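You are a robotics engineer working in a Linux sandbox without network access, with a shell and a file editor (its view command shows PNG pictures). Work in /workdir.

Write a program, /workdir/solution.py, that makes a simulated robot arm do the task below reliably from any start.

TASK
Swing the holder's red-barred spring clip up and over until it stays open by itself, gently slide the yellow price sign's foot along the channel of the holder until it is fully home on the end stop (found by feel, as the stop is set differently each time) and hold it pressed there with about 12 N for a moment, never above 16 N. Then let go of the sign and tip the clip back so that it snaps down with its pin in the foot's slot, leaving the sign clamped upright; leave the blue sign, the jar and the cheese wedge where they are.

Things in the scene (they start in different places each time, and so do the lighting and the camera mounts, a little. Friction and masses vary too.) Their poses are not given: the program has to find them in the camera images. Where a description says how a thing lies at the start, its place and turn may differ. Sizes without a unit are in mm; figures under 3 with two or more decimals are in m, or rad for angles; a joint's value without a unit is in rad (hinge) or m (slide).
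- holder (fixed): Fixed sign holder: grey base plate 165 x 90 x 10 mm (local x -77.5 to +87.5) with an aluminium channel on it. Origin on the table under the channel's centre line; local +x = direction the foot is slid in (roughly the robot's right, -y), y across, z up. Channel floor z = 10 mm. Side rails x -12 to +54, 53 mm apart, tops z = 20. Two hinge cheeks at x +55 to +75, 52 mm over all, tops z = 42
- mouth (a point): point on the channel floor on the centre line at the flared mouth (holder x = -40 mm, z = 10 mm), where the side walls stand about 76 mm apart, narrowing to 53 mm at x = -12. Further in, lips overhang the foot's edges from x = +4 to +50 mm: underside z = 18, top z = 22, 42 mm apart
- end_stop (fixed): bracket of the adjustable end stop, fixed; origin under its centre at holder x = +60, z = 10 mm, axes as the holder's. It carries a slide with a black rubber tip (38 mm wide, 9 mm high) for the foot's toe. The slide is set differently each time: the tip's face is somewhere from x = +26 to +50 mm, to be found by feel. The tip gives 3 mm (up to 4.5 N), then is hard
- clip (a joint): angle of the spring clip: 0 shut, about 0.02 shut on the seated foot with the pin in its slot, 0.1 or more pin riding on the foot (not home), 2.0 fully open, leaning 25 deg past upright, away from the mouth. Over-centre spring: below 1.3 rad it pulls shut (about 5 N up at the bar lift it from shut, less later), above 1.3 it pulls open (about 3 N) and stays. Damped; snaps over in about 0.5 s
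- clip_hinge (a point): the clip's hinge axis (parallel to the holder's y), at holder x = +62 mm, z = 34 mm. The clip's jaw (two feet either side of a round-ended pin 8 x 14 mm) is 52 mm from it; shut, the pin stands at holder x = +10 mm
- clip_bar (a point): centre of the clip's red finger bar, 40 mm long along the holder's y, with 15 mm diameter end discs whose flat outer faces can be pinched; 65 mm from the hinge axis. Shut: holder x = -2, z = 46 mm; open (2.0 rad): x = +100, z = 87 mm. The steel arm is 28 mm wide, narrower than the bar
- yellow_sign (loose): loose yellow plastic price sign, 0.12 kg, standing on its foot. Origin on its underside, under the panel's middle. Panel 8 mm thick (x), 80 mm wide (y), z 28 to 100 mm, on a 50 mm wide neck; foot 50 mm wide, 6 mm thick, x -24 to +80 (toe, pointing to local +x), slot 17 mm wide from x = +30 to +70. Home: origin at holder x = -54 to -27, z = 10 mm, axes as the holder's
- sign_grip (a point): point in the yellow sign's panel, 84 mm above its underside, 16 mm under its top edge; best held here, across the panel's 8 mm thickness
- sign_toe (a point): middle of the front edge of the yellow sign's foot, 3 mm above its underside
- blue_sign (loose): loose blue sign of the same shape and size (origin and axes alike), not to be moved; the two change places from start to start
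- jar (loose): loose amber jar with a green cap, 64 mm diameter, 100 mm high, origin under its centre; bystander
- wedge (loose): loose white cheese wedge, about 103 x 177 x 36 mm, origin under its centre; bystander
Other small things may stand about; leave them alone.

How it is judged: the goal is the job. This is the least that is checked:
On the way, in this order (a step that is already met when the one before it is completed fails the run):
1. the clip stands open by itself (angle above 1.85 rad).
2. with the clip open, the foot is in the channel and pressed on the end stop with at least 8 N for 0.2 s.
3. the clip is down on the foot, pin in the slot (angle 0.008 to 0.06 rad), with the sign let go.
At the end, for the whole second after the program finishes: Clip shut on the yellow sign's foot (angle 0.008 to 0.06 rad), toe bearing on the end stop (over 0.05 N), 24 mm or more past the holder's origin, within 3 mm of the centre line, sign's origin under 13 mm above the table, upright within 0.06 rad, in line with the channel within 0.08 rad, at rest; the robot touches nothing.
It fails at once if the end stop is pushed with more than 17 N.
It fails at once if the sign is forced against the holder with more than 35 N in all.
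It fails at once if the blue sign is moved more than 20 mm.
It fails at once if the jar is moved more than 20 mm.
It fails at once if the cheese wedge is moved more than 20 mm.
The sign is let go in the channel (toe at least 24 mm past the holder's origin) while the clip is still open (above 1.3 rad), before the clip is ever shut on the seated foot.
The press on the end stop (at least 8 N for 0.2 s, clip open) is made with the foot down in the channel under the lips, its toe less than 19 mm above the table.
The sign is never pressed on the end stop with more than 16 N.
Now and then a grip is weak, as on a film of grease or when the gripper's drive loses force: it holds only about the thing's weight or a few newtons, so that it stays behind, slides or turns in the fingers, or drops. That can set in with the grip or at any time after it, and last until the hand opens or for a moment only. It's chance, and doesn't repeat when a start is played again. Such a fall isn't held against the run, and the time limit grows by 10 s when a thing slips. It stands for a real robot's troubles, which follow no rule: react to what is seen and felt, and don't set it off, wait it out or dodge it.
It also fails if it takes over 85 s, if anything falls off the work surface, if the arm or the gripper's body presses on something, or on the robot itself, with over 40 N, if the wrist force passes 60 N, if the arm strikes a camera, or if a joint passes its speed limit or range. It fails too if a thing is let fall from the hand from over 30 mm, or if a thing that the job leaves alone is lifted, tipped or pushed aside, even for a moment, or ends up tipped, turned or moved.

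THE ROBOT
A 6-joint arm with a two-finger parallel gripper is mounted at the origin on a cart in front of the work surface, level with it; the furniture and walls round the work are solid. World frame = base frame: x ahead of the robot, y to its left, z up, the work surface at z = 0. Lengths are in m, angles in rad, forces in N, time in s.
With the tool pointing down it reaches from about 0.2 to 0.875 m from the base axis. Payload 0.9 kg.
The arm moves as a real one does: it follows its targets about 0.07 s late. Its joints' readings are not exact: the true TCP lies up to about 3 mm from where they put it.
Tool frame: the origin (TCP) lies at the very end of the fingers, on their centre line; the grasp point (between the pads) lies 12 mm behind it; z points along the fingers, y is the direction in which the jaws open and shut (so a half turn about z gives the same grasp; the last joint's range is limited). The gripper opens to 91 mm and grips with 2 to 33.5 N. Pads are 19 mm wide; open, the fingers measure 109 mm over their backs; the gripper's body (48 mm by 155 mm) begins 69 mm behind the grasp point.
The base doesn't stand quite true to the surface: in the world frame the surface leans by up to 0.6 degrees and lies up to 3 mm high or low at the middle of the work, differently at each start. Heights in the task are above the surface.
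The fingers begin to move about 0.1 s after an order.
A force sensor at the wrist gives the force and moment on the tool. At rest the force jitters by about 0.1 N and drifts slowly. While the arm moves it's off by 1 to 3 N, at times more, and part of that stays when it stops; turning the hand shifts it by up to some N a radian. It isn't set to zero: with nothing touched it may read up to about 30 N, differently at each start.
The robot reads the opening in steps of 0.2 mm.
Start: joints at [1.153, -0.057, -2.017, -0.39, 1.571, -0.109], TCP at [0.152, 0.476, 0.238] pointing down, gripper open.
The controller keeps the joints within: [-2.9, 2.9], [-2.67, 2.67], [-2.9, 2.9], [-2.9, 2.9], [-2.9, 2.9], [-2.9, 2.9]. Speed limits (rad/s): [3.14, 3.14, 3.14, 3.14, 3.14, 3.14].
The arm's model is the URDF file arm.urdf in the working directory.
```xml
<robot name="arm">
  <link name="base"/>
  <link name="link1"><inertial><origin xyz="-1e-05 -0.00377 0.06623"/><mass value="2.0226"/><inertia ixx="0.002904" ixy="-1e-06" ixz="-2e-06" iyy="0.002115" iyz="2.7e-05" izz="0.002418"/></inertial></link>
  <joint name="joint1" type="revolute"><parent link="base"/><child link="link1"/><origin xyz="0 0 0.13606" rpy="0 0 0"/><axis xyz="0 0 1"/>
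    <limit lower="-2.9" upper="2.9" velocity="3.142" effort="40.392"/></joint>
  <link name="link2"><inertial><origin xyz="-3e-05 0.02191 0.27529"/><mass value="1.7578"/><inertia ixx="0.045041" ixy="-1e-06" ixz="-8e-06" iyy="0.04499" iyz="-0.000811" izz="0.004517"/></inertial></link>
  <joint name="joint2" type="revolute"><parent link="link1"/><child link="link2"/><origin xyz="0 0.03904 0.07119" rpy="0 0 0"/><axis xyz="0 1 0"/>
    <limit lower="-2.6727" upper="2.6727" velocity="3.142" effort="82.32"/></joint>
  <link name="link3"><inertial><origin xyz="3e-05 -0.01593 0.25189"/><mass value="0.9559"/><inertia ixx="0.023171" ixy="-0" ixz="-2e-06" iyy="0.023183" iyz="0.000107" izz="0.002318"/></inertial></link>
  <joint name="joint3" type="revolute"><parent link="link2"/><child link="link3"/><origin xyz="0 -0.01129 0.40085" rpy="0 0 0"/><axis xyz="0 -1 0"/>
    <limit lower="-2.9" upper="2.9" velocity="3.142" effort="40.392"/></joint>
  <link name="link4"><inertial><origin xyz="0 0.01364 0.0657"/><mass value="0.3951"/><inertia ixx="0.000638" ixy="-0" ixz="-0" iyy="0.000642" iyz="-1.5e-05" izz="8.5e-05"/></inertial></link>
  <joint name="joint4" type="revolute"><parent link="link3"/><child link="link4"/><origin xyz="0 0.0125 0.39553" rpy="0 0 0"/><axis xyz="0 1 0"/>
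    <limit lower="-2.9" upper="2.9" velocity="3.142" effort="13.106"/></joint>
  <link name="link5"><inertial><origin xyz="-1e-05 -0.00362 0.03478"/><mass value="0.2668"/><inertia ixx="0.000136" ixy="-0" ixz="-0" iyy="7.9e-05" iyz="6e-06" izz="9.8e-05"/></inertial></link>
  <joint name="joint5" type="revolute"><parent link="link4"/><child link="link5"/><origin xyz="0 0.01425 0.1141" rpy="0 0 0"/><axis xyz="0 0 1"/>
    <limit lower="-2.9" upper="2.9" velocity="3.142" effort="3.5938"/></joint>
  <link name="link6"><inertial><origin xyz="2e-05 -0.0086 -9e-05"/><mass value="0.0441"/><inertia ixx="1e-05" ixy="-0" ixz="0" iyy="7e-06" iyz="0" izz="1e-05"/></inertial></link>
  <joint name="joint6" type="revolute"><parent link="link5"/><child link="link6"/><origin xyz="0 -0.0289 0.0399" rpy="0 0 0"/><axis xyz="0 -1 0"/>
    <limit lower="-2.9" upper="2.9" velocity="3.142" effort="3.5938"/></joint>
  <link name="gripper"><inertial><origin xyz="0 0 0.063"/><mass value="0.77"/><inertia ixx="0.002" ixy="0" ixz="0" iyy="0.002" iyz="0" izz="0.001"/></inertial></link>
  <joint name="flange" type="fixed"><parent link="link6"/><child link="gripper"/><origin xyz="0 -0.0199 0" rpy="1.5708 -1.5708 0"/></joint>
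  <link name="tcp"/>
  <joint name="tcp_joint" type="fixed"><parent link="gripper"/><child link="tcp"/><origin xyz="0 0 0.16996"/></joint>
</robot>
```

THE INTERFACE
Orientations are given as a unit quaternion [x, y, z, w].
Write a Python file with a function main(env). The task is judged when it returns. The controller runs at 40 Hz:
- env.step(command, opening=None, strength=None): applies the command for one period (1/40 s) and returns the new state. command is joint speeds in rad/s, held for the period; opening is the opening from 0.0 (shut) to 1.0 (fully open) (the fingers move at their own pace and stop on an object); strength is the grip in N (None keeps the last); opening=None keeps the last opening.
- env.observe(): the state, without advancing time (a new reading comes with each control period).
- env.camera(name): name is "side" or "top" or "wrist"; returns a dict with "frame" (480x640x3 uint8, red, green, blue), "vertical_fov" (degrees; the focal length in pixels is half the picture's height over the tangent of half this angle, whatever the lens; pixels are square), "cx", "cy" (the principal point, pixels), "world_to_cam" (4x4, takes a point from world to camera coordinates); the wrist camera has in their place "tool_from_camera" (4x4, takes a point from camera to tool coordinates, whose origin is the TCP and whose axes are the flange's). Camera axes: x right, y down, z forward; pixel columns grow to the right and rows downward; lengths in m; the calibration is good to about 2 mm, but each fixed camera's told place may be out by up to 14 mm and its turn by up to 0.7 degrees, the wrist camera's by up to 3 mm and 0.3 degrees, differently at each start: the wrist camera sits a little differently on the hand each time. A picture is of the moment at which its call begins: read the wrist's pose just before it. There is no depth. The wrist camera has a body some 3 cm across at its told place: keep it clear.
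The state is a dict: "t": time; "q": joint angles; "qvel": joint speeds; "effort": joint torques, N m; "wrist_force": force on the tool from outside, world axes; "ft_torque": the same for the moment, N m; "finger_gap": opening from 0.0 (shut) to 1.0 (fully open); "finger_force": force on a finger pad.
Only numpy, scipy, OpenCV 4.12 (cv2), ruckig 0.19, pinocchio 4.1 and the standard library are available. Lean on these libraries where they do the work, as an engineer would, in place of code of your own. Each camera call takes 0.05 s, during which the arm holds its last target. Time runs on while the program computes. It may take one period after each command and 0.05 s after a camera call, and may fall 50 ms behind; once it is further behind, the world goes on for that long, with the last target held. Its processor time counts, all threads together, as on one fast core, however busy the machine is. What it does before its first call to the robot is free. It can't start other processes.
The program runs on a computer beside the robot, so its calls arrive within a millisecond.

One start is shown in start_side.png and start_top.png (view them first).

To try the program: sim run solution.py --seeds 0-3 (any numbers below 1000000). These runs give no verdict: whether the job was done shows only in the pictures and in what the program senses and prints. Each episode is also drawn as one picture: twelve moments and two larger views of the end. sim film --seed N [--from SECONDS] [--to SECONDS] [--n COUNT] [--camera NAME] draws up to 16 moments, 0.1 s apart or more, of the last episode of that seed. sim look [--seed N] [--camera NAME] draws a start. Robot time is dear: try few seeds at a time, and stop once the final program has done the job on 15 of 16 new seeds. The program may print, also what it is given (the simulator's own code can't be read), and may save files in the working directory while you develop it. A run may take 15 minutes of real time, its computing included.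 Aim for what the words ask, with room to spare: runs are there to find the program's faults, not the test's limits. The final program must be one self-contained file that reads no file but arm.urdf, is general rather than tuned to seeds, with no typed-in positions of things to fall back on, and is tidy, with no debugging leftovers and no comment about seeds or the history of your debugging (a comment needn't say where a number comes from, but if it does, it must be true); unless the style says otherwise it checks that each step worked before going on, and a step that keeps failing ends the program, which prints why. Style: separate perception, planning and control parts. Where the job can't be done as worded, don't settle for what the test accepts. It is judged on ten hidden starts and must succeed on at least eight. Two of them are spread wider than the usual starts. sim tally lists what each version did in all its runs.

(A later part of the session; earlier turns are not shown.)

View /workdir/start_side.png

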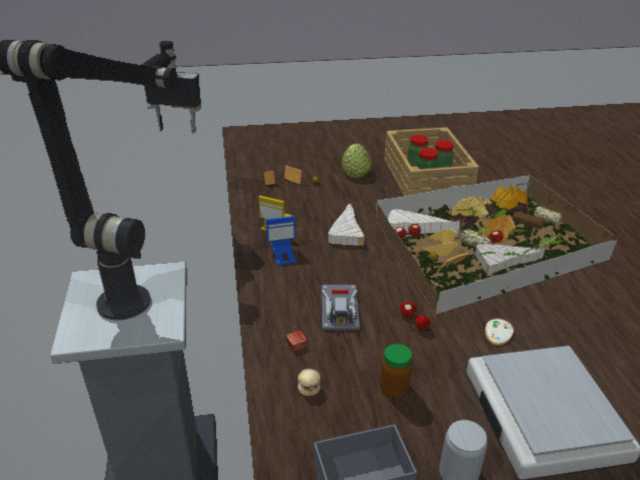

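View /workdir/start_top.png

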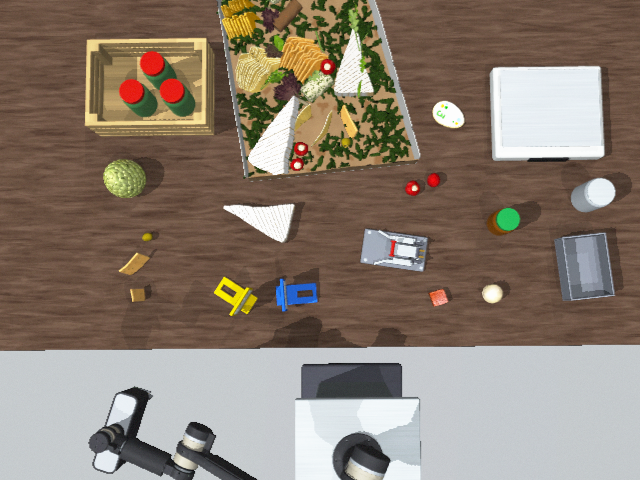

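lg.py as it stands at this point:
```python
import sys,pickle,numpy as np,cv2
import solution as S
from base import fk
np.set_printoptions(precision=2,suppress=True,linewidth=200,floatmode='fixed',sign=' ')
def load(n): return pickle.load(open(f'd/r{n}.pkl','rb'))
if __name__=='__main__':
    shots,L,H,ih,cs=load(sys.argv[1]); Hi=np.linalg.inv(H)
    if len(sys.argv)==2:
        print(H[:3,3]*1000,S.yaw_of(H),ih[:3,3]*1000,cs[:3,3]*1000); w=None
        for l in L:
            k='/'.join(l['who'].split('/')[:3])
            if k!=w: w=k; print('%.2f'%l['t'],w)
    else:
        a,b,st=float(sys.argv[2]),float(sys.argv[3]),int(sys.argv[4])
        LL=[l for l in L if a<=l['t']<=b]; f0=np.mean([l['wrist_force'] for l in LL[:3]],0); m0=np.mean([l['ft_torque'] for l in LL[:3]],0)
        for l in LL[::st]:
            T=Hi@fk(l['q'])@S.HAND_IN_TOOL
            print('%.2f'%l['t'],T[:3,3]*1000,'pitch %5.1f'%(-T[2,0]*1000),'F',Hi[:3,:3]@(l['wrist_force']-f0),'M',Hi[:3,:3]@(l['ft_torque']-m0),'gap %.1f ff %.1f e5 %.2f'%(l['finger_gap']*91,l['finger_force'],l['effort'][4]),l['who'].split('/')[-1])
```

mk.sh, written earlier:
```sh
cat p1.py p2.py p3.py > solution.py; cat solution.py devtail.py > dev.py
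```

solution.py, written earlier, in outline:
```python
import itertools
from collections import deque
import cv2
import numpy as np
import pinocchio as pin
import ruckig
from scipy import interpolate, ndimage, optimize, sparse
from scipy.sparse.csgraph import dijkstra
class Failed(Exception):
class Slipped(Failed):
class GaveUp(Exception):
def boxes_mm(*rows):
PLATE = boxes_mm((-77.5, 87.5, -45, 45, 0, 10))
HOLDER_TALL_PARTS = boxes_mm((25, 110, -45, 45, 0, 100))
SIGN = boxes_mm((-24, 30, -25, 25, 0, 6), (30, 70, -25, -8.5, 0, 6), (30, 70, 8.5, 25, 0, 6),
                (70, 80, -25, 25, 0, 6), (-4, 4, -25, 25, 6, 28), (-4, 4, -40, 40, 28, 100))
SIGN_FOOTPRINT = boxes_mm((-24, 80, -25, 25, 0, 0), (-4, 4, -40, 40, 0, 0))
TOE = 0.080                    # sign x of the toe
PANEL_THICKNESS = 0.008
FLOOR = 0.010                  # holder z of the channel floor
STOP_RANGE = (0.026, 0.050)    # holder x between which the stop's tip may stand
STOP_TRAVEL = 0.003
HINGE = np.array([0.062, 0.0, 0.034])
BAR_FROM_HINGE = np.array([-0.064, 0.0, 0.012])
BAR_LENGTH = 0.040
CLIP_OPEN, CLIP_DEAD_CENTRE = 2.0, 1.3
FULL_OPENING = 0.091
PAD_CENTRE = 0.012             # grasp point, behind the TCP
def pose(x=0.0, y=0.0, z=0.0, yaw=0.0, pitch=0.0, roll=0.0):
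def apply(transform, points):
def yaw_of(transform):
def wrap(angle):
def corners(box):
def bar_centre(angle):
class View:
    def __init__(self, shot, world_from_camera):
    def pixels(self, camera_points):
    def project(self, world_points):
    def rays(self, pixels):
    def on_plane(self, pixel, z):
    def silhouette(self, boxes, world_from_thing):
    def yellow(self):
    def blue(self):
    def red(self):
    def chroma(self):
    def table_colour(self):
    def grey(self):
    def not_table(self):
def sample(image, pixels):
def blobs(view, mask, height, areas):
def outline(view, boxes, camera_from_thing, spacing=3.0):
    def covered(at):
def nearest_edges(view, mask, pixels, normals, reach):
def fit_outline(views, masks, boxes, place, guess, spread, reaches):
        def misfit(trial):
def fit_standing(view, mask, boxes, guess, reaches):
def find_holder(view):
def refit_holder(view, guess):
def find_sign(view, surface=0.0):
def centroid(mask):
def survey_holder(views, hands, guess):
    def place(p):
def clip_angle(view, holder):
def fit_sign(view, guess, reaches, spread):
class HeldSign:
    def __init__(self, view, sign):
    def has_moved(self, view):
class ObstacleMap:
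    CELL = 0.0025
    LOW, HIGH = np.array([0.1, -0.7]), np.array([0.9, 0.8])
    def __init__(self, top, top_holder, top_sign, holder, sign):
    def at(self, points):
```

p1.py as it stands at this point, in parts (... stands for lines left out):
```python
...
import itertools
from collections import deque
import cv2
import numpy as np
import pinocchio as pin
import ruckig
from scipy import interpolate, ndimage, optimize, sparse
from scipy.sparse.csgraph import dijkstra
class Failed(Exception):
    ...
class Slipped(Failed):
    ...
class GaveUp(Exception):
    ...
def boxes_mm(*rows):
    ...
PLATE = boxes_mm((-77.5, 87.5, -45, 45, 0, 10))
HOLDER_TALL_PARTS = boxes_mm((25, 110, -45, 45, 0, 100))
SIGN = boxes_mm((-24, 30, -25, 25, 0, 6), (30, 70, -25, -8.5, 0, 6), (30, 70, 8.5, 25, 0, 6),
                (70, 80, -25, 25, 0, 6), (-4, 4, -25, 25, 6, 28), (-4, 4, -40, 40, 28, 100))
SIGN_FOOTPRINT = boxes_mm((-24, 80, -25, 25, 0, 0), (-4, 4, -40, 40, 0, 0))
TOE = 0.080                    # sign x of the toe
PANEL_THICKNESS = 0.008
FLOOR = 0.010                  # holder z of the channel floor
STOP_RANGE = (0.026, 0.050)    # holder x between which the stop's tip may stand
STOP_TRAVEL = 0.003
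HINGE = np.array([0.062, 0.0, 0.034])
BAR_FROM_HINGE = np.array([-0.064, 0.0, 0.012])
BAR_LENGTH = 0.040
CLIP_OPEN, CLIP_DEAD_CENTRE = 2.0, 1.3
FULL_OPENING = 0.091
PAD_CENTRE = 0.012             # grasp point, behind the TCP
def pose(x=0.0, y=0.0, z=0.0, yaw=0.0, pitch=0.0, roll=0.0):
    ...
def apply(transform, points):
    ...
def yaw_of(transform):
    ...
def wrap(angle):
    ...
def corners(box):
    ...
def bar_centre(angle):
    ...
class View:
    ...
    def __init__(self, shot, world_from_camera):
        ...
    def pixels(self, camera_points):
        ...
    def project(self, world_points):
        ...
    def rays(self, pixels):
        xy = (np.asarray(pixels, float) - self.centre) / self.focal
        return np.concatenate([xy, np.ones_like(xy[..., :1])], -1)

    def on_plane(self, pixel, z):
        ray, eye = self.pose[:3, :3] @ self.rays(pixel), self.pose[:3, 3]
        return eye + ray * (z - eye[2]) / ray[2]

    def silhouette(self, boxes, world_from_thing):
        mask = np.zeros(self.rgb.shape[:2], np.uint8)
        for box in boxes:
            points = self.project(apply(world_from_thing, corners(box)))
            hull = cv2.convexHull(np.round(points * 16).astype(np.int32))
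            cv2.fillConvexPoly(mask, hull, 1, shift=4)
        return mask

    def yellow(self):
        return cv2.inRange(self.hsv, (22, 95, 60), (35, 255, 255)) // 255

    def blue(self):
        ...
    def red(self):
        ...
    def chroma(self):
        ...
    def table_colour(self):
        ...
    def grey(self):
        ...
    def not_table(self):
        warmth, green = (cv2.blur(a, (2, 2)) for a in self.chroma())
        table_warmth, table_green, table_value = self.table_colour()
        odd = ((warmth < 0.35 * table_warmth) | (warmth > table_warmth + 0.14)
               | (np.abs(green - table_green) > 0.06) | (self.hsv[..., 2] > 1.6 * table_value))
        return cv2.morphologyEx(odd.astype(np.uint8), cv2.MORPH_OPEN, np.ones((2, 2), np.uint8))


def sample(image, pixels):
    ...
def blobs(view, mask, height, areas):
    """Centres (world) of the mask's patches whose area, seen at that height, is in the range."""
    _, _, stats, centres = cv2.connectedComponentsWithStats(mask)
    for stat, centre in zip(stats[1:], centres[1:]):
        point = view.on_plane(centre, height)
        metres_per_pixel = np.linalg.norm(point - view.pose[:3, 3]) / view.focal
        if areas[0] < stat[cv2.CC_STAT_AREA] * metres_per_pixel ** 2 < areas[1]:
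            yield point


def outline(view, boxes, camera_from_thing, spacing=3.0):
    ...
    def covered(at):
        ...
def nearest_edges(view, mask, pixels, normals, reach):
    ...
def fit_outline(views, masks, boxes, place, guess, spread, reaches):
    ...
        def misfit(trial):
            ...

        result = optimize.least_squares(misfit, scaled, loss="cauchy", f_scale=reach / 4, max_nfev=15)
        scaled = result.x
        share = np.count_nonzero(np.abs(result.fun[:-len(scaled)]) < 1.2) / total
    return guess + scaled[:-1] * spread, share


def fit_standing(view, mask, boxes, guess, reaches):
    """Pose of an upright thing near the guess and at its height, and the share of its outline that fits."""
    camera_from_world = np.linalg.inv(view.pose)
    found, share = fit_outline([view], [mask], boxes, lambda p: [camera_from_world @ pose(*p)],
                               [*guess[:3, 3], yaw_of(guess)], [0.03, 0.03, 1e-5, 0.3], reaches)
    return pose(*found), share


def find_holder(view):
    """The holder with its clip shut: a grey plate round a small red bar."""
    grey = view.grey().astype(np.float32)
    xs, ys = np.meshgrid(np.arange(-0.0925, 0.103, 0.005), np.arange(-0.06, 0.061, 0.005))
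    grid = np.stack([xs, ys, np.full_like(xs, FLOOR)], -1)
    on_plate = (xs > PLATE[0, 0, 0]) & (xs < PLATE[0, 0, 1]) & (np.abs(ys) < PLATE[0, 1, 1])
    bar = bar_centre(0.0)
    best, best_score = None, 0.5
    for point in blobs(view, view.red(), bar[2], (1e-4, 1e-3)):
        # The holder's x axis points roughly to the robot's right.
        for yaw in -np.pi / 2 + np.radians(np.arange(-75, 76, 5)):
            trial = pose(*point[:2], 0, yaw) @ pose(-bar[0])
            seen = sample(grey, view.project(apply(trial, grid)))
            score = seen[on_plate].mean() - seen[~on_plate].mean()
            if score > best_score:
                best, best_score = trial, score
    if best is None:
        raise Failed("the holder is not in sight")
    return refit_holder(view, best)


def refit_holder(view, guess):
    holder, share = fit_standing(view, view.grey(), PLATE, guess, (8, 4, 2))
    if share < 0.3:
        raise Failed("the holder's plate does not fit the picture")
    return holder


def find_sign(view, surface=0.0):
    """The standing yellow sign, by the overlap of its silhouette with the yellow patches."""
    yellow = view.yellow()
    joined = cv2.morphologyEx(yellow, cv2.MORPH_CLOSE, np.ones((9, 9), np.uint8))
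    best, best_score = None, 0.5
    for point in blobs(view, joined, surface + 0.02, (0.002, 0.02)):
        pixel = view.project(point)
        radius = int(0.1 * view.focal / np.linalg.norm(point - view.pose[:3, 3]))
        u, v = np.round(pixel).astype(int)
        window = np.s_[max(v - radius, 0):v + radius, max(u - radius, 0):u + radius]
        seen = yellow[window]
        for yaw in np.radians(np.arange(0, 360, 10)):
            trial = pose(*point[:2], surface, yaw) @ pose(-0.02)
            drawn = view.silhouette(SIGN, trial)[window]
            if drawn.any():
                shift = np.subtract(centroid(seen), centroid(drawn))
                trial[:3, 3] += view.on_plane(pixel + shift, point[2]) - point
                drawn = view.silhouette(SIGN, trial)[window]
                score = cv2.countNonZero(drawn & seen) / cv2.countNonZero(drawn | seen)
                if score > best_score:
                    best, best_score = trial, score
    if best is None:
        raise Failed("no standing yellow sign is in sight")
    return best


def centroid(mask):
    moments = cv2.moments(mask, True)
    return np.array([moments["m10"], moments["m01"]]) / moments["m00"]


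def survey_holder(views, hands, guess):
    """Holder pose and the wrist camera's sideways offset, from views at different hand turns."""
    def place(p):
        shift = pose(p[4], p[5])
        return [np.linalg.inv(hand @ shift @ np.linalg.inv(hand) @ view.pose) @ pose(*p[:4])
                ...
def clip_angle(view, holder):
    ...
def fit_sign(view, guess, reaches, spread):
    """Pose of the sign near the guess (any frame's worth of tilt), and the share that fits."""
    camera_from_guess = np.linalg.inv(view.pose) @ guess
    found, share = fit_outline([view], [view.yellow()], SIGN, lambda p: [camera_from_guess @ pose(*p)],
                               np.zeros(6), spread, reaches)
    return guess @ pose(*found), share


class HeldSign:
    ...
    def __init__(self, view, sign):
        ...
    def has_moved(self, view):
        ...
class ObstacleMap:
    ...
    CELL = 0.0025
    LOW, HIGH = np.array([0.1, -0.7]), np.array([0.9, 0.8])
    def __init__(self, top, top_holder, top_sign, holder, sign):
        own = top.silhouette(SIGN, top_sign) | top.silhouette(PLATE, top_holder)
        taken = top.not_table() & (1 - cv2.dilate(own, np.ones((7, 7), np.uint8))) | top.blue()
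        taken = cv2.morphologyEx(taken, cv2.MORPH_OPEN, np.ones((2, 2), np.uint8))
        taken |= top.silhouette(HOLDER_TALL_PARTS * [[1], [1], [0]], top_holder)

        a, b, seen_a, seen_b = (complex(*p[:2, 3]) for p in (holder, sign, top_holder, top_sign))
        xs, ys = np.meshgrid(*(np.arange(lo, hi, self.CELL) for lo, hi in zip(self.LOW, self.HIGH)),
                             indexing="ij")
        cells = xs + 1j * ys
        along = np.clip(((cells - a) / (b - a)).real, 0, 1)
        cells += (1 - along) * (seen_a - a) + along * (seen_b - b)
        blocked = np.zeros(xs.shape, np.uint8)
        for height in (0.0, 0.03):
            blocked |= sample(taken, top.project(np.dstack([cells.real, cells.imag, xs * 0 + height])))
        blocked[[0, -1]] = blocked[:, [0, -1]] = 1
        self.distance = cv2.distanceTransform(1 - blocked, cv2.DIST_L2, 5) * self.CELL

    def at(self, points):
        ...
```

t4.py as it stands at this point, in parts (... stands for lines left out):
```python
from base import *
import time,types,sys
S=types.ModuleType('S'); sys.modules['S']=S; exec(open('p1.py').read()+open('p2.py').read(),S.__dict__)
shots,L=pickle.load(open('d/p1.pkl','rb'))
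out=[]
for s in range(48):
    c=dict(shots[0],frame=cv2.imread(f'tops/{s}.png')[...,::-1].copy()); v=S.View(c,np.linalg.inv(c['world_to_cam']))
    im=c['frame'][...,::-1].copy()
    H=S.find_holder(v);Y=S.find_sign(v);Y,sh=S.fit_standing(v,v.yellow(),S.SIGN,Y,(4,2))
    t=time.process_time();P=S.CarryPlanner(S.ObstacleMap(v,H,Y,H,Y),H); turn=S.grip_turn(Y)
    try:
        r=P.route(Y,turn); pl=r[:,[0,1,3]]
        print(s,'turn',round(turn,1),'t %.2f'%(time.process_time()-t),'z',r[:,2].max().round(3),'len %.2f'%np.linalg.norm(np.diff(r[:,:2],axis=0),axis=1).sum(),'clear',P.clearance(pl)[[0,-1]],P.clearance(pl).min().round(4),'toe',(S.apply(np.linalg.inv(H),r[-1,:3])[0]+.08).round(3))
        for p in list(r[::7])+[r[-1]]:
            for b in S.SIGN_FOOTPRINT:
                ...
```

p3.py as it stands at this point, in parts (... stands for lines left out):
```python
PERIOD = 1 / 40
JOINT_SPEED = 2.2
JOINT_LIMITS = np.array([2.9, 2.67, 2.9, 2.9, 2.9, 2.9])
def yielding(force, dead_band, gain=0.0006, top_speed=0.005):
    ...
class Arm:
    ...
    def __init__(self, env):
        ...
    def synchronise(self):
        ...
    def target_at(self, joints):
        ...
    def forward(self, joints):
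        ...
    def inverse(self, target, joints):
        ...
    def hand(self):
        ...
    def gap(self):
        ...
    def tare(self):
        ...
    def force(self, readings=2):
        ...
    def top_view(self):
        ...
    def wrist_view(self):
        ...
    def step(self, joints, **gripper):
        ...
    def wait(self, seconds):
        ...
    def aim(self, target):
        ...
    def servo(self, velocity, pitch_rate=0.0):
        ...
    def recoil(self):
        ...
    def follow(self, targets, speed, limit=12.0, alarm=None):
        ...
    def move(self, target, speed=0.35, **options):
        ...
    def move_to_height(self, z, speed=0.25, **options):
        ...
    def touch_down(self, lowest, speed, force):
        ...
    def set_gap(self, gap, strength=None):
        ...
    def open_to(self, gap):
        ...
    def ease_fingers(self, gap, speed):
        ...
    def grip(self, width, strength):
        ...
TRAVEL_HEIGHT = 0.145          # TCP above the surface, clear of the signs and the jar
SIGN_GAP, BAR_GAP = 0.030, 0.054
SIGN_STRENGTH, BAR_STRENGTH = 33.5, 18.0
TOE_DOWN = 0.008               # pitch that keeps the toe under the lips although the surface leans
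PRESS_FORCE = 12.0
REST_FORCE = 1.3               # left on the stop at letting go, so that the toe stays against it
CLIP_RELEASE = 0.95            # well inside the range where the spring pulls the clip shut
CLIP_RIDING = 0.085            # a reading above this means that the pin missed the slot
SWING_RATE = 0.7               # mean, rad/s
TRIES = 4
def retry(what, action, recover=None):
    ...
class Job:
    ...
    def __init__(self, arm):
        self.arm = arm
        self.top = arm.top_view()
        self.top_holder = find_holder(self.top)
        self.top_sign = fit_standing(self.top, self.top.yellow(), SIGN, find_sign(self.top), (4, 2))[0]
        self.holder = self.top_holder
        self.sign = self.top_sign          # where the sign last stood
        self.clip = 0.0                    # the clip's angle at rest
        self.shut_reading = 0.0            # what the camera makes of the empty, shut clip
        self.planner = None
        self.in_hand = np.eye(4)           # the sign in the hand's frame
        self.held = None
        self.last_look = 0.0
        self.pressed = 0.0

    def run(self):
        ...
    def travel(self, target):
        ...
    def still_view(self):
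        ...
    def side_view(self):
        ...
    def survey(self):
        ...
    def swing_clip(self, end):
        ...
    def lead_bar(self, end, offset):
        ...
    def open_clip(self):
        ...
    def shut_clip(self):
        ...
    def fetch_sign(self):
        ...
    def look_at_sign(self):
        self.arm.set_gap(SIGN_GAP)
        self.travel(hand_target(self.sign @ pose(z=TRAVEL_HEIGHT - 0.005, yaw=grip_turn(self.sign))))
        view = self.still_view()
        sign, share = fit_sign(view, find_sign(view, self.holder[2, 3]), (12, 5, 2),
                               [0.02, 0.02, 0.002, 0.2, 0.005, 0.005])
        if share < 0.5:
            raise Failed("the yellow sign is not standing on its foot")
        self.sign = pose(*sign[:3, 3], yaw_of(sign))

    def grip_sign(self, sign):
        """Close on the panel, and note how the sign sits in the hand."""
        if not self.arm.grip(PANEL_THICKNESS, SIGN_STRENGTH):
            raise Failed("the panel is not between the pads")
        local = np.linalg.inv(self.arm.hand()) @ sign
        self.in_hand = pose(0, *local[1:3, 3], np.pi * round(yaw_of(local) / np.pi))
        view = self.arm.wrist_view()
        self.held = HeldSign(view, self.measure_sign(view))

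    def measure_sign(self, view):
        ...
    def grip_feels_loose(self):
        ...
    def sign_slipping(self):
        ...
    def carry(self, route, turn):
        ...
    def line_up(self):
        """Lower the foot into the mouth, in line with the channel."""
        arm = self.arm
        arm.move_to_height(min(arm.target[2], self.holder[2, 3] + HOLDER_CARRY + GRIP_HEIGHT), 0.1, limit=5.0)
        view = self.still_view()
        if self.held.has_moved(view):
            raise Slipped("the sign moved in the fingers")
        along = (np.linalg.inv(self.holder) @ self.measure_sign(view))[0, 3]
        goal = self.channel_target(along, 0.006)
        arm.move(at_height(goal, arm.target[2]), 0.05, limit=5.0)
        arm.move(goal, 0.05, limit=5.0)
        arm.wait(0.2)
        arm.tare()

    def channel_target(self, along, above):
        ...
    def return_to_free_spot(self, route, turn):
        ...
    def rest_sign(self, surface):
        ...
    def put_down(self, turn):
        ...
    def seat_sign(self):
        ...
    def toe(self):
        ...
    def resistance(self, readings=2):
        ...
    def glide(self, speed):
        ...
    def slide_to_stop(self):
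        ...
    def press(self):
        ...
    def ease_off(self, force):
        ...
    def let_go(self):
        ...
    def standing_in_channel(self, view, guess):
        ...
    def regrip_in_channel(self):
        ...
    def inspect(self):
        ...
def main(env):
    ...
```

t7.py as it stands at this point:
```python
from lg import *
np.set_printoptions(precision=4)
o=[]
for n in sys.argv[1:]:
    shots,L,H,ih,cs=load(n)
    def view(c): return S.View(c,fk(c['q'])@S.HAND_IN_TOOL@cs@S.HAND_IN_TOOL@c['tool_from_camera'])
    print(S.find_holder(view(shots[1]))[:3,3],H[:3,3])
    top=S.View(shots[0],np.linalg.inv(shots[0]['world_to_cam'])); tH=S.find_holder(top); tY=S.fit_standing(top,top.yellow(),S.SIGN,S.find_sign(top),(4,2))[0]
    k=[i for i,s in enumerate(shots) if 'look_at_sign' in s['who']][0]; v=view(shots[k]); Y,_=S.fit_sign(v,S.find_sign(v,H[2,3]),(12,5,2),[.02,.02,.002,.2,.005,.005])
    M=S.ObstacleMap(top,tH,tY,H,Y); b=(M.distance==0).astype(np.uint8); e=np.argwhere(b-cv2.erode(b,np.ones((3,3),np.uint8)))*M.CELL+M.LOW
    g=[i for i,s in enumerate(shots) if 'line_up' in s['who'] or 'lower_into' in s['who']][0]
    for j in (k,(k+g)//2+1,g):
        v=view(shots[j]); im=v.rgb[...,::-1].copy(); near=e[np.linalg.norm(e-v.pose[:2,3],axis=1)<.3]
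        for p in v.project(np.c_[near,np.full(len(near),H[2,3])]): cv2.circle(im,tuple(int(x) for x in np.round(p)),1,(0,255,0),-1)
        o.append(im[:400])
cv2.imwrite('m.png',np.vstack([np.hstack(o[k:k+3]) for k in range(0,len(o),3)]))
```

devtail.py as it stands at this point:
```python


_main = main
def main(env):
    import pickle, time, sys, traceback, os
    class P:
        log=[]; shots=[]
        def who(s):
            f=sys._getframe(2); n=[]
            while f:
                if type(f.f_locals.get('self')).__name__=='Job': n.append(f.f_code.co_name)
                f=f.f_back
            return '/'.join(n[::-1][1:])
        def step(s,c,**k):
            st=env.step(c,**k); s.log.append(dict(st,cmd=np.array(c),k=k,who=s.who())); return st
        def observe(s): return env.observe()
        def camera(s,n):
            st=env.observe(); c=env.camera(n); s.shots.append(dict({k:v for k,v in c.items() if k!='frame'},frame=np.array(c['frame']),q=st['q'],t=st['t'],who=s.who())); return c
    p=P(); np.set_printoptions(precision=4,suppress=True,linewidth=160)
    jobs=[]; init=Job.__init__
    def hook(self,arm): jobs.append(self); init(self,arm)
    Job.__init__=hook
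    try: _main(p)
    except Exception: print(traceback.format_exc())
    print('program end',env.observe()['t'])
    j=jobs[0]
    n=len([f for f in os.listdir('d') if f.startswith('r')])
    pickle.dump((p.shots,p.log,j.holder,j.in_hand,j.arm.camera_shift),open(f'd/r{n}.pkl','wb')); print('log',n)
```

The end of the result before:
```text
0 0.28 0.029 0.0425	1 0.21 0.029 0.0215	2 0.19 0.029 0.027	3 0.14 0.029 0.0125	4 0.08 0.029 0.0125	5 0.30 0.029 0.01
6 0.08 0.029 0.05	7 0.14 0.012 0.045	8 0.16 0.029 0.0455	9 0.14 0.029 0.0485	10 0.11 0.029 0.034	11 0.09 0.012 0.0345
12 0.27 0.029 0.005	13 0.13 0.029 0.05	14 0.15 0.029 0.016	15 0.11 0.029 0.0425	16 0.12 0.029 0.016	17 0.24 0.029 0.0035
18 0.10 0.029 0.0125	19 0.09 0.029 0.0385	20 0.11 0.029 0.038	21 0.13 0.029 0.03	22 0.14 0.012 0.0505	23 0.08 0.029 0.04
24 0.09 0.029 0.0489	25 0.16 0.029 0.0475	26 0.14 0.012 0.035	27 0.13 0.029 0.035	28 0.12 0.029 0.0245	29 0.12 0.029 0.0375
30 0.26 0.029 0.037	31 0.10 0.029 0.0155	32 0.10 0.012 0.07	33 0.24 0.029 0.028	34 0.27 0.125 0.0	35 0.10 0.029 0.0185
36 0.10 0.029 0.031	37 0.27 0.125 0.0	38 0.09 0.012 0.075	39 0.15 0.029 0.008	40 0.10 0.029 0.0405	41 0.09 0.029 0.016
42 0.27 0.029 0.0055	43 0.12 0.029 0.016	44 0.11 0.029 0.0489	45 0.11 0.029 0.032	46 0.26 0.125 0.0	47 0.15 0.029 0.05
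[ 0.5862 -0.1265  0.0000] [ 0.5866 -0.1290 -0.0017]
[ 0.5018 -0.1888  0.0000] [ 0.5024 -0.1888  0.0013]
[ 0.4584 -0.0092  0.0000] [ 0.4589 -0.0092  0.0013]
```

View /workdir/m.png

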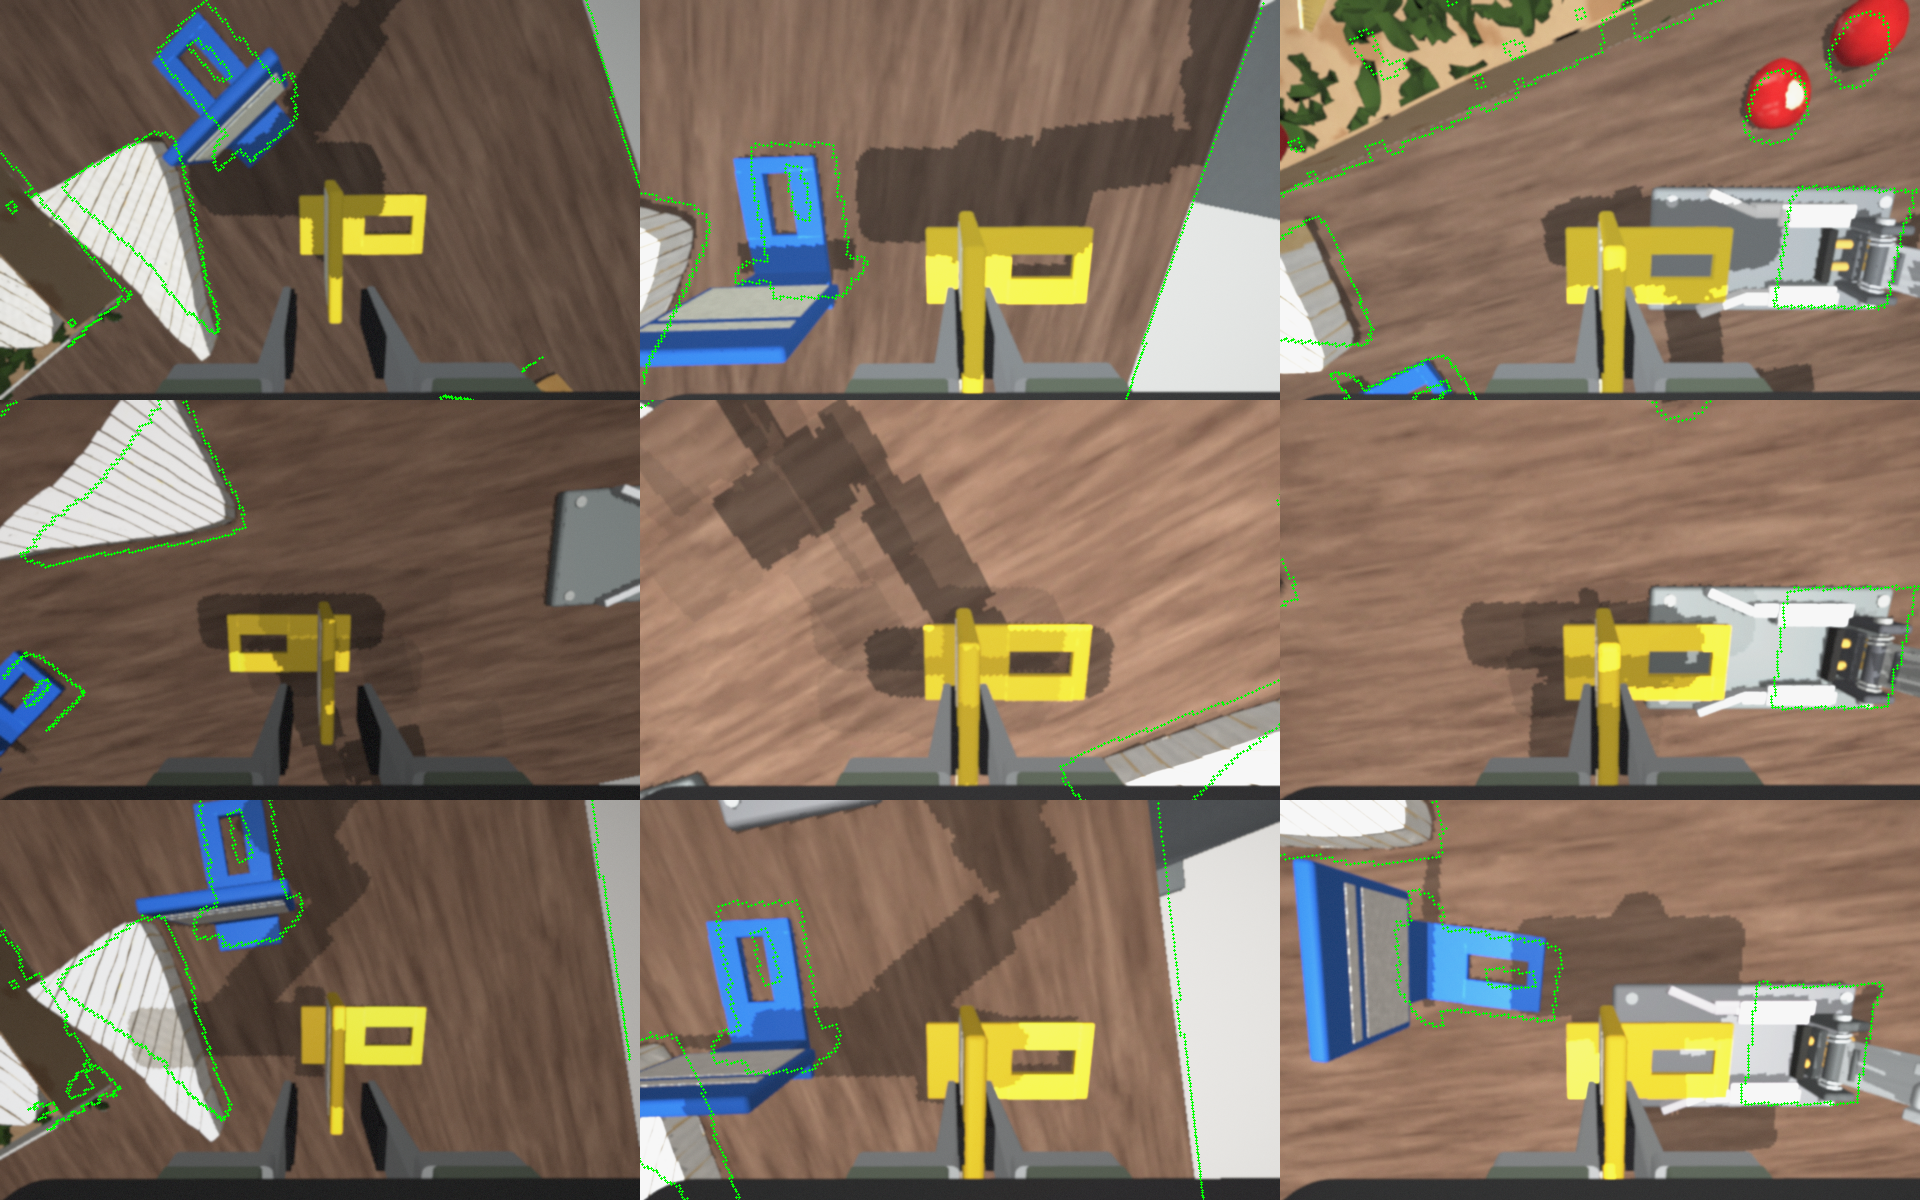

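```bash
cd /workdir; python3 - <<'E'
def sub(s,a,b):
    assert s.count(a)==1,(a,s.count(a)); return s.replace(a,b)
s=open('p1.py').read()
s=sub(s,"cv2.blur(a, (2, 2))","cv2.GaussianBlur(a, (3, 3), 0)")
s=sub(s,"        return cv2.morphologyEx(odd.astype(np.uint8), cv2.MORPH_OPEN, np.ones((2, 2), np.uint8))","        return odd.astype(np.uint8)")
s=sub(s,"        taken = cv2.morphologyEx(taken, cv2.MORPH_OPEN, np.ones((2, 2), np.uint8))","        taken = ndimage.binary_opening(taken, np.ones((2, 2))).astype(np.uint8)")
open('p1.py','w').write(s)
E
sh mk.sh; cat > t8.py <<'E'
from lg import *
sh,_=pickle.load(open('d/p1.pkl','rb')); o=[]
for s in (12,17,34,42,46,10,25,37):
    c=dict(sh[0],frame=cv2.imread(f'tops/{s}.png')[...,::-1].copy()); v=S.View(c,np.linalg.inv(c['world_to_cam']))
    Y0=S.find_sign(v); Y,q=S.fit_standing(v,v.yellow(),S.SIGN,Y0,(4,2)); print(s,Y0[:2,3]*1000,Y[:2,3]*1000,S.yaw_of(Y0),S.yaw_of(Y),q)
    u,w=v.project(Y[:3,3]).astype(int); sl=np.s_[w-40:w+40,u-35:u+45]
    m=np.dstack([v.silhouette(S.SIGN,Y),v.yellow(),v.not_table()])*255
    o.append(cv2.resize(np.vstack([v.rgb[...,::-1][sl],m[sl]]),None,fx=3,fy=3,interpolation=0))
cv2.imwrite('m.png',np.hstack(o))
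E
python3 t8.py;  python3 t4.py >o.txt; awk '{print $1,$5,$7,$(NF-2)}' o.txt | paste - - - - - -; python3 t8.py >/dev/null
```

View /workdir/m.png

```text
12 [ 742.74  592.64] [ 740.55  593.38] 1.0471975511965976 1.0750467371153403 0.2222222222222222
17 [ 736.33  604.48] [ 735.42  603.80] 1.0471975511965976 1.0434268781770495 0.1111111111111111
34 [ 730.87  605.59] [ 728.84  602.99] 1.2217304763960306 1.2494476406763944 0.20930232558139536
42 [ 728.04  592.19] [ 727.52  591.04] 1.2217304763960306 1.1965803184936068 0.3068181818181818
46 [ 739.98  587.76] [ 739.58  586.59] 1.2217304763960306 1.2574012414956783 0.28205128205128205
10 [ 435.67  492.59] [ 434.08  495.94] -0.6981317007977321 -0.6800303693323498 0.9365079365079365
25 [ 435.72  427.24] [ 434.46  428.40] -0.5235987755982994 -0.4688893194408609 0.9473684210526315
37 [ 452.18  452.79] [ 453.20  457.32] -2.443460952792061 -2.3997883398713507 0.9672131147540983
0 0.26 0.029 0.041	1 0.12 0.029 0.03	2 0.16 0.029 0.025	3 0.13 0.029 0.015	4 0.12 0.029 0.0165	5 0.15 0.029 0.015
6 0.13 0.029 0.05	7 0.14 0.012 0.0525	8 0.13 0.029 0.0484	9 0.10 0.029 0.0485	10 0.15 0.029 0.04	11 0.16 0.012 0.0325
12 0.21 0.029 0.0025	13 0.10 0.029 0.05	14 0.13 0.029 0.0165	15 0.13 0.029 0.0484	16 0.14 0.029 0.0155	17 0.26 0.125 0.0
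18 0.13 0.029 0.0175	19 0.11 0.029 0.0475	20 0.15 0.029 0.0409	21 0.14 0.029 0.03	22 0.12 0.012 0.0455	23 0.16 0.029 0.0355
24 0.13 0.029 0.0464	25 0.22 0.029 0.045	26 0.21 0.012 0.0355	27 0.12 0.029 0.0425	28 0.10 0.029 0.027	29 0.17 0.029 0.0325
30 0.11 0.029 0.041	31 0.11 0.029 0.016	32 0.11 0.012 0.079	33 0.11 0.029 0.028	34 0.18 0.125 0.0	35 0.16 0.029 0.02
36 0.10 0.029 0.0384	37 0.13 0.125 0.0	38 0.11 0.012 0.0825	39 0.11 0.029 0.0165	40 0.13 0.029 0.0484	41 0.17 0.029 0.018
42 0.19 0.125 0.0	43 0.10 0.029 0.016	44 0.14 0.029 0.0489	45 0.08 0.029 0.0405	46 0.18 0.125 0.0	47 0.10 0.029 0.05
```

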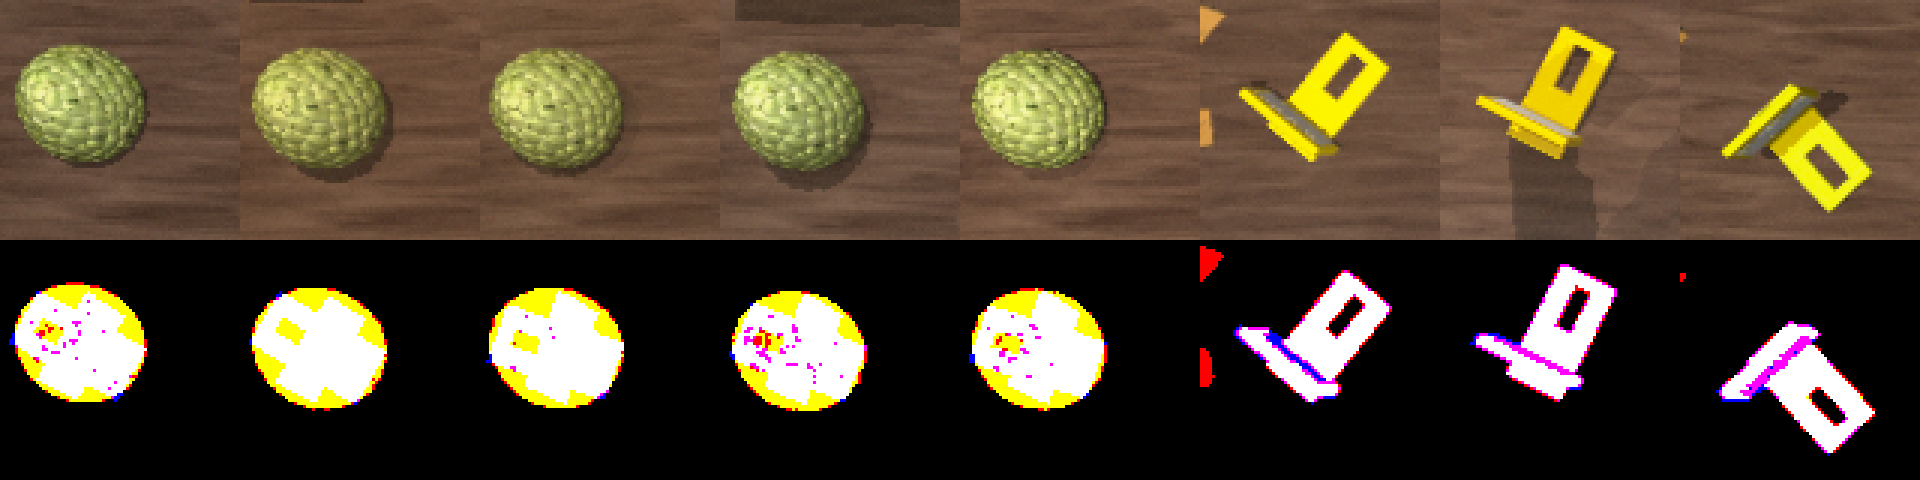

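```bash
cd /workdir; python3 - <<'E'
def sub(s,a,b):
    assert s.count(a)==1,(a,s.count(a)); return s.replace(a,b)
s=open('p1.py').read()
s=sub(s,'''    """Centres (world) of the mask's patches whose area, seen at that height, is in the range."""
    _, _, stats, centres = cv2.connectedComponentsWithStats(mask)
    for stat, centre in zip(stats[1:], centres[1:]):
        point = view.on_plane(centre, height)
        metres_per_pixel = np.linalg.norm(point - view.pose[:3, 3]) / view.focal
        if areas[0] < stat[cv2.CC_STAT_AREA] * metres_per_pixel ** 2 < areas[1]:
            yield point
''','''    """Centre (world) and pixels of each patch whose area, seen at that height, is in the range."""
    count, labels, stats, centres = cv2.connectedComponentsWithStats(mask)
    for label in range(1, count):
        point = view.on_plane(centres[label], height)
        if areas[0] < stats[label, cv2.CC_STAT_AREA] / view.scale_at(point) ** 2 < areas[1]:
            yield point, labels == label
''')
s=sub(s,'''    def silhouette(''','''    def scale_at(self, point):
        """Pixels per metre."""
        return self.focal / np.linalg.norm(point - self.pose[:3, 3])

    def silhouette(''')
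s=sub(s,"for point in blobs(view, view.red()","for point, _ in blobs(view, view.red()")
a=s.index("def find_sign("); b=s.index("def centroid(")
s=s[:a]+'''def find_sign(view, surface=0.0):
    """The standing yellow sign: the yellow patch whose edges fit the sign's outline best."""
    yellow = view.yellow()
    joined = cv2.morphologyEx(yellow, cv2.MORPH_CLOSE, np.ones((9, 9), np.uint8))
    best, best_share = None, 0.55
    for point, patch in blobs(view, joined, surface + 0.02, (0.002, 0.02)):
        rough = best_overlap(view, yellow & patch, pose(*point[:2], surface))
        sign, share = fit_sign(view, rough, (max(4, round(0.01 * view.scale_at(point))), 4, 2),
                               [0.02, 0.02, 0.002, 0.2, 0.005, 0.005])
        if share > best_share:
            best, best_share = pose(*sign[:3, 3], yaw_of(sign)), share
    if best is None:
        raise Failed("no standing yellow sign is in sight")
    return best


def best_overlap(view, patch, middle):
    """Of all turns of the sign about this spot, the one whose silhouette covers the patch best."""
    seen_at = view.on_plane(centroid(patch), middle[2, 3] + 0.02)
    trials = []
    for yaw in np.radians(np.arange(0, 360, 10)):
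        trial = middle @ pose(yaw=yaw) @ pose(-0.02)
        drawn = view.silhouette(SIGN, trial)
        if drawn.any():
            trial[:3, 3] += seen_at - view.on_plane(centroid(drawn), seen_at[2])
            drawn = view.silhouette(SIGN, trial)
        trials.append((cv2.countNonZero(drawn & patch) / cv2.countNonZero(drawn | patch), trial))
    return max(trials, key=lambda scored: scored[0])[1]


'''+s[b:]
a=s.index("def fit_standing("); b=s.index("def find_holder(")
s=s[:a]+s[b:]
a=s.index("def refit_holder("); b=s.index("def find_sign(")
s=s[:a]+'''def refit_holder(view, guess):
    """The holder's place and turn, from its plate's outline near the guess and at its height."""
    camera_from_guess = np.linalg.inv(view.pose) @ guess
    found, share = fit_outline([view], [view.grey()], PLATE, lambda p: [camera_from_guess @ pose(*p[:2], 0, p[2])],
                               np.zeros(3), [0.03, 0.03, 0.3], (8, 4, 2))
    if share < 0.3:
        raise Failed("the holder's plate does not fit the picture")
    return guess @ pose(*found[:2], 0, found[2])


'''+s[b:]
s=sub(s,"(22, 95, 60)","(22, 105, 60)")
s=sub(s,'''"""Pose of the sign near the guess (any frame's worth of tilt), and the share that fits."""''','''"""Pose of the sign near the guess, and the share of its outline that fits.

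    The spread says how far x, y, z, yaw, pitch and roll may differ from the guess.
    """''')
open('p1.py','w').write(s)
s=open('p3.py').read()
s=sub(s,"fit_standing(self.top, self.top.yellow(), SIGN, find_sign(self.top), (4, 2))[0]","find_sign(self.top)")
a=s.index("        view = self.still_view()\n        sign, share = fit_sign(view, find_sign"); b=s.index("    def grip_sign(")
s=s[:a]+"        self.sign = find_sign(self.still_view(), self.holder[2, 3])\n\n"+s[b:]
open('p3.py','w').write(s)
E
sh mk.sh
sed -i 's/;Y,sh=S.fit_standing(v,v.yellow(),S.SIGN,Y,(4,2))//; s/range(48)/range(96)/' t4.py
for s in $(seq 48 95); do p=$(sim look --seed $s --camera top | sed 's/picture: //'); cp $p tops/$s.png; done
python3 - <<'E'
import solution as S,pickle,cv2,numpy as np,time
sh,_=pickle.load(open('d/p1.pkl','rb')); f=S.fit_sign; rec=[]
def g(*a):
    r=f(*a); rec.append(round(float(r[1]),2)); return r
S.fit_sign=g; B=[];Z=[];T=[]
for s in range(96):
    c=dict(sh[0],frame=cv2.imread(f'tops/{s}.png')[...,::-1].copy()); v=S.View(c,np.linalg.inv(c['world_to_cam'])); rec.clear()
    t=time.process_time();Y=S.find_sign(v);T.append(time.process_time()-t); r=sorted(rec+[0])[::-1]; B.append(r[:2]); Z.append(Y[2,3])
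B=np.array(B); print('best min',B[:,0].min(),'runner-up max',B[:,1].max(),'z',np.min(Z),np.max(Z),'time',np.max(T))
E
python3 t4.py >o.txt; awk '{print $1,$7,$(NF-2)}' o.txt | paste - - - - - - - -
sed -i "s/S.fit_standing(top,top.yellow(),S.SIGN,S.find_sign(top),(4,2))\[0\]/S.find_sign(top)/; s/Y,_=S.fit_sign.*/Y=S.find_sign(v,H[2,3])/" t7.py; python3 t7.py 1 3
```

View /workdir/m.png

```text
best min 0.89 runner-up max 0.52 z -0.0002609450269989934 0.0001697641657927294 time 0.9410168180000014
0 0.029 0.041	1 0.029 0.03	2 0.029 0.025	3 0.029 0.0135	4 0.029 0.0165	5 0.029 0.015	6 0.029 0.05	7 0.012 0.0525
8 0.029 0.0484	9 0.029 0.0485	10 0.029 0.04	11 0.012 0.0325	12 0.029 0.027	13 0.029 0.05	14 0.029 0.0165	15 0.029 0.0484
16 0.029 0.0155	17 0.029 0.04	18 0.029 0.0175	19 0.029 0.0475	20 0.029 0.0384	21 0.029 0.03	22 0.012 0.0455	23 0.029 0.0355
24 0.029 0.0464	25 0.029 0.045	26 0.012 0.0355	27 0.029 0.0425	28 0.029 0.0295	29 0.029 0.0325	30 0.029 0.0415	31 0.029 0.016
32 0.012 0.079	33 0.029 0.028	34 0.029 0.035	35 0.029 0.02	36 0.029 0.0384	37 0.125 0.0	38 0.012 0.0825	39 0.029 0.0165
40 0.029 0.0484	41 0.029 0.018	42 0.029 0.0265	43 0.029 0.016	44 0.029 0.0489	45 0.029 0.0405	46 0.029 0.035	47 0.029 0.05
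48 0.012 0.035	49 0.012 0.07	50 0.029 0.034	51 0.029 0.0459	52 0.029 0.042	53 0.029 0.044	54 0.029 0.0105	55 0.029 0.052
56 0.029 0.0495	57 0.029 0.023	58 0.029 0.0375	59 0.029 0.0315	60 0.029 0.021	61 0.029 0.0459	62 0.029 0.0525	63 0.029 0.0105
64 0.029 0.016	65 0.029 0.0225	66 0.012 0.0375	67 0.029 0.0425	68 0.029 0.036	69 0.029 0.04	70 0.029 0.0509	71 0.029 0.0275
72 0.029 0.0245	73 0.029 0.0519	74 0.029 0.0489	75 0.012 0.0305	76 0.029 0.0125	77 0.029 0.03	78 0.029 0.04	79 0.029 0.0425
80 0.029 0.0325	81 0.029 0.015	82 0.029 0.015	83 0.029 0.021	84 0.029 0.04	85 0.029 0.038	86 0.029 0.0315	87 0.029 0.0125
88 0.029 0.025	89 0.029 0.0425	90 0.012 0.04	91 0.029 0.0165	92 0.029 0.0475	93 0.029 0.022	94 0.029 0.035	95 0.029 0.0515
[ 0.5862 -0.1265  0.0000] [ 0.5866 -0.1290 -0.0017]
[ 0.4584 -0.0092  0.0000] [ 0.4589 -0.0092  0.0013]
```

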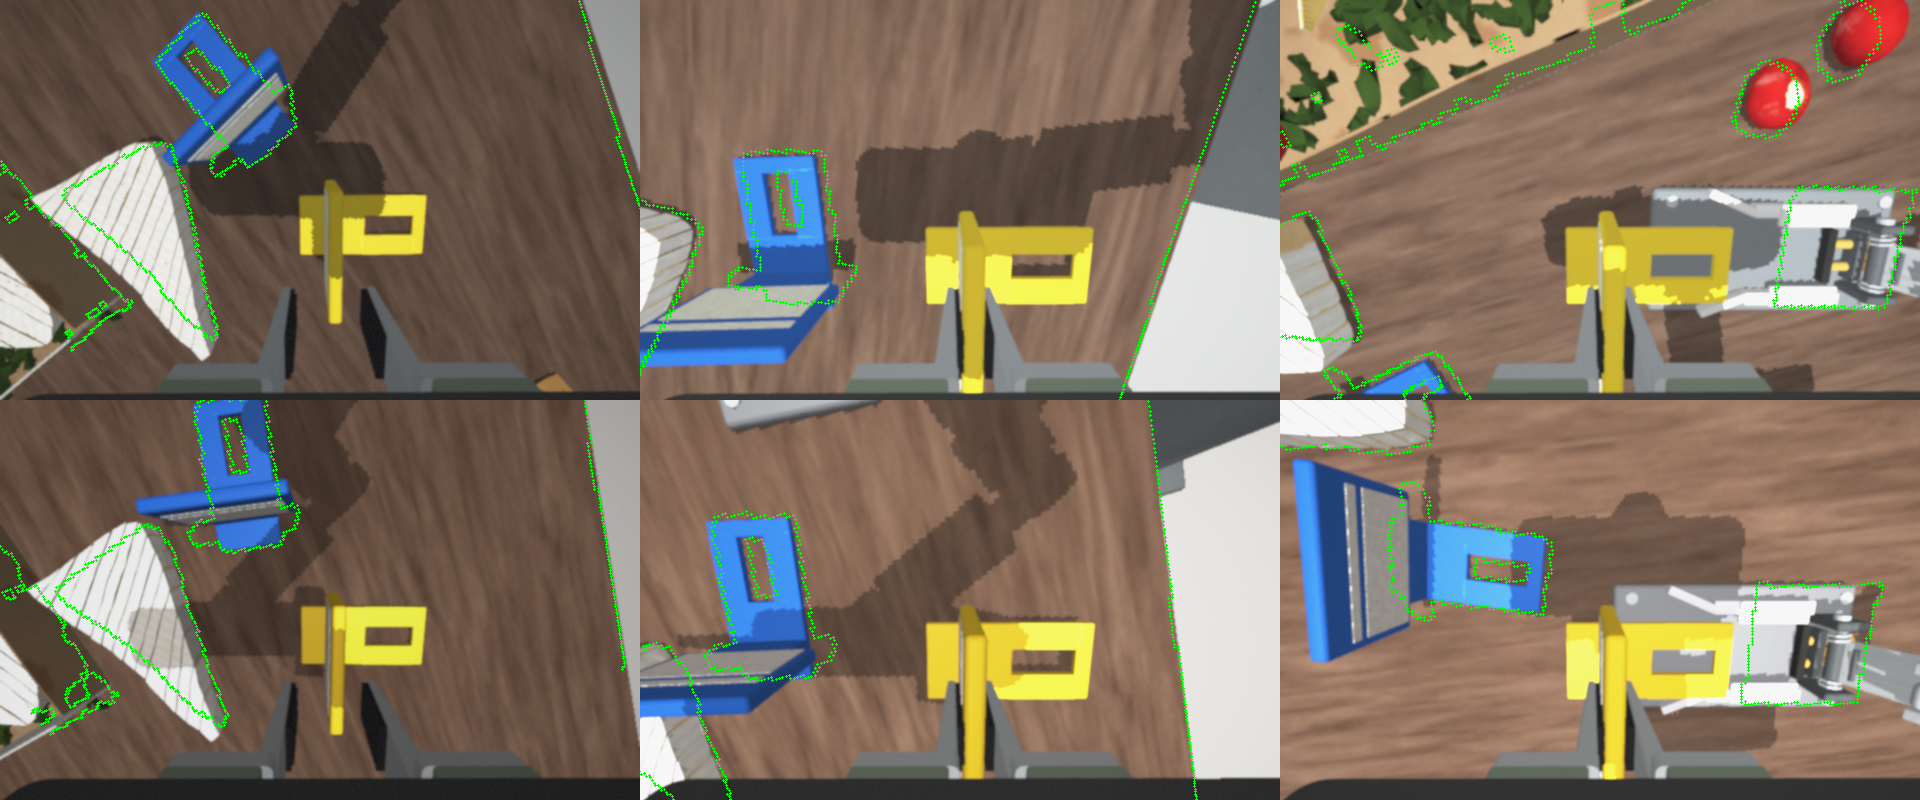

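```bash
cd /workdir; python3 - <<'E'
s=open('devtail.py').read()
s=s.replace('''            st=env.step(c,**k); s.log''','''            w=s.who(); t=env.observe()['t']
            if w!=s.w0 and not (w.startswith(s.w0) or s.w0.startswith(w)): s.w0=w; s.t0=t
            if len(w)>len(s.w0) and 'slipping' not in w: s.w0=w; s.t0=t
            if s.weak and (k.get('opening') or 0)*91>s.weak[0]+4: s.weak=None
            elif not s.weak and FAULTS and jobs and FAULTS[0][0] in w and FAULTS[0][1](jobs[0],t-s.t0):
                s.weak=FAULTS.pop(0)[2]; print('INJECT',w,round(t,2))
            if s.weak: k=dict(opening=s.weak[1]/91,strength=s.weak[2])
            st=env.step(c,**k)
            if s.weak and s.weak[1]: st=dict(st,finger_force=33.5)
            s.log''').replace("log=[]; shots=[]","log=[]; shots=[]; weak=None; w0=''; t0=0").replace("_main = main","FAULTS=[]\n_main = main")
open('devtail.py','w').write(s)
E
sh mk.sh
cp dev.py f1.py; cat >> f1.py <<'E'
FAULTS+=[('lead_bar',lambda j,t:t>0.8,(40,41,2)),('press',lambda j,t:j.resistance()>10,(8,0,3)),('lead_bar',lambda j,t:t>0.3,(40,41,2))]
E
cp dev.py f2.py; cat >> f2.py <<'E'
FAULTS+=[('carry',lambda j,t:t>2.0,(8,8.6,2)),('carry',lambda j,t:j.toe()>-0.06 and abs((np.linalg.inv(j.holder)@j.arm.hand())[1,3])<0.03,(8,8.6,2)),('line_up',lambda j,t:j.arm.target[2]<j.holder[2,3]+0.082,(8,8.6,2))]
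E
sim run f1.py --seeds 37; sim run f2.py --seeds 3
```

```text
seed 37: ran (61.76 s, 0.78 s of it while the program computed)
  peaks (forces smoothed over 0.04 s; joint_speed as a share of its limit): {'wrist_N': 15.44, 'joint_speed': 0.71}
  printed:
    INJECT open_clip/swing_clip/lead_bar 7.38
    opening the clip, try 1: the clip stands at 0.05 rad
    INJECT seat_sign/press/glide 37.67
    pressing the sign home, try 1: the grip is giving way
    INJECT shut_clip/swing_clip/lead_bar 51.34
    shutting the clip, try 1: the clip stands at 2.00 rad
    done: pressed with 11.4 N, toe at 31 mm, clip at 0.02 rad
    program end 60.2917
    log 4
seed 37 drawn, picture: /workdir/pics/film_7_37.png
1 run
seed 3: ran (77.42 s, 0.94 s of it while the program computed)
  peaks (forces smoothed over 0.04 s; joint_speed as a share of its limit): {'wrist_N': 14.62, 'joint_speed': 0.71}
  printed:
    INJECT fetch_sign/carry 17.7
    fetching the sign, try 1: the grip on the sign does not hold
    INJECT fetch_sign/carry 27.35
    fetching the sign, try 2: the grip on the sign does not hold
    INJECT fetch_sign/line_up 40.1
    fetching the sign, try 3: the hand met something on its way
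    done: pressed with 11.4 N, toe at 44 mm, clip at 0.05 rad
    program end 76.0
    log 5
seed 3 drawn, picture: /workdir/pics/film_8_3.png
1 run
```

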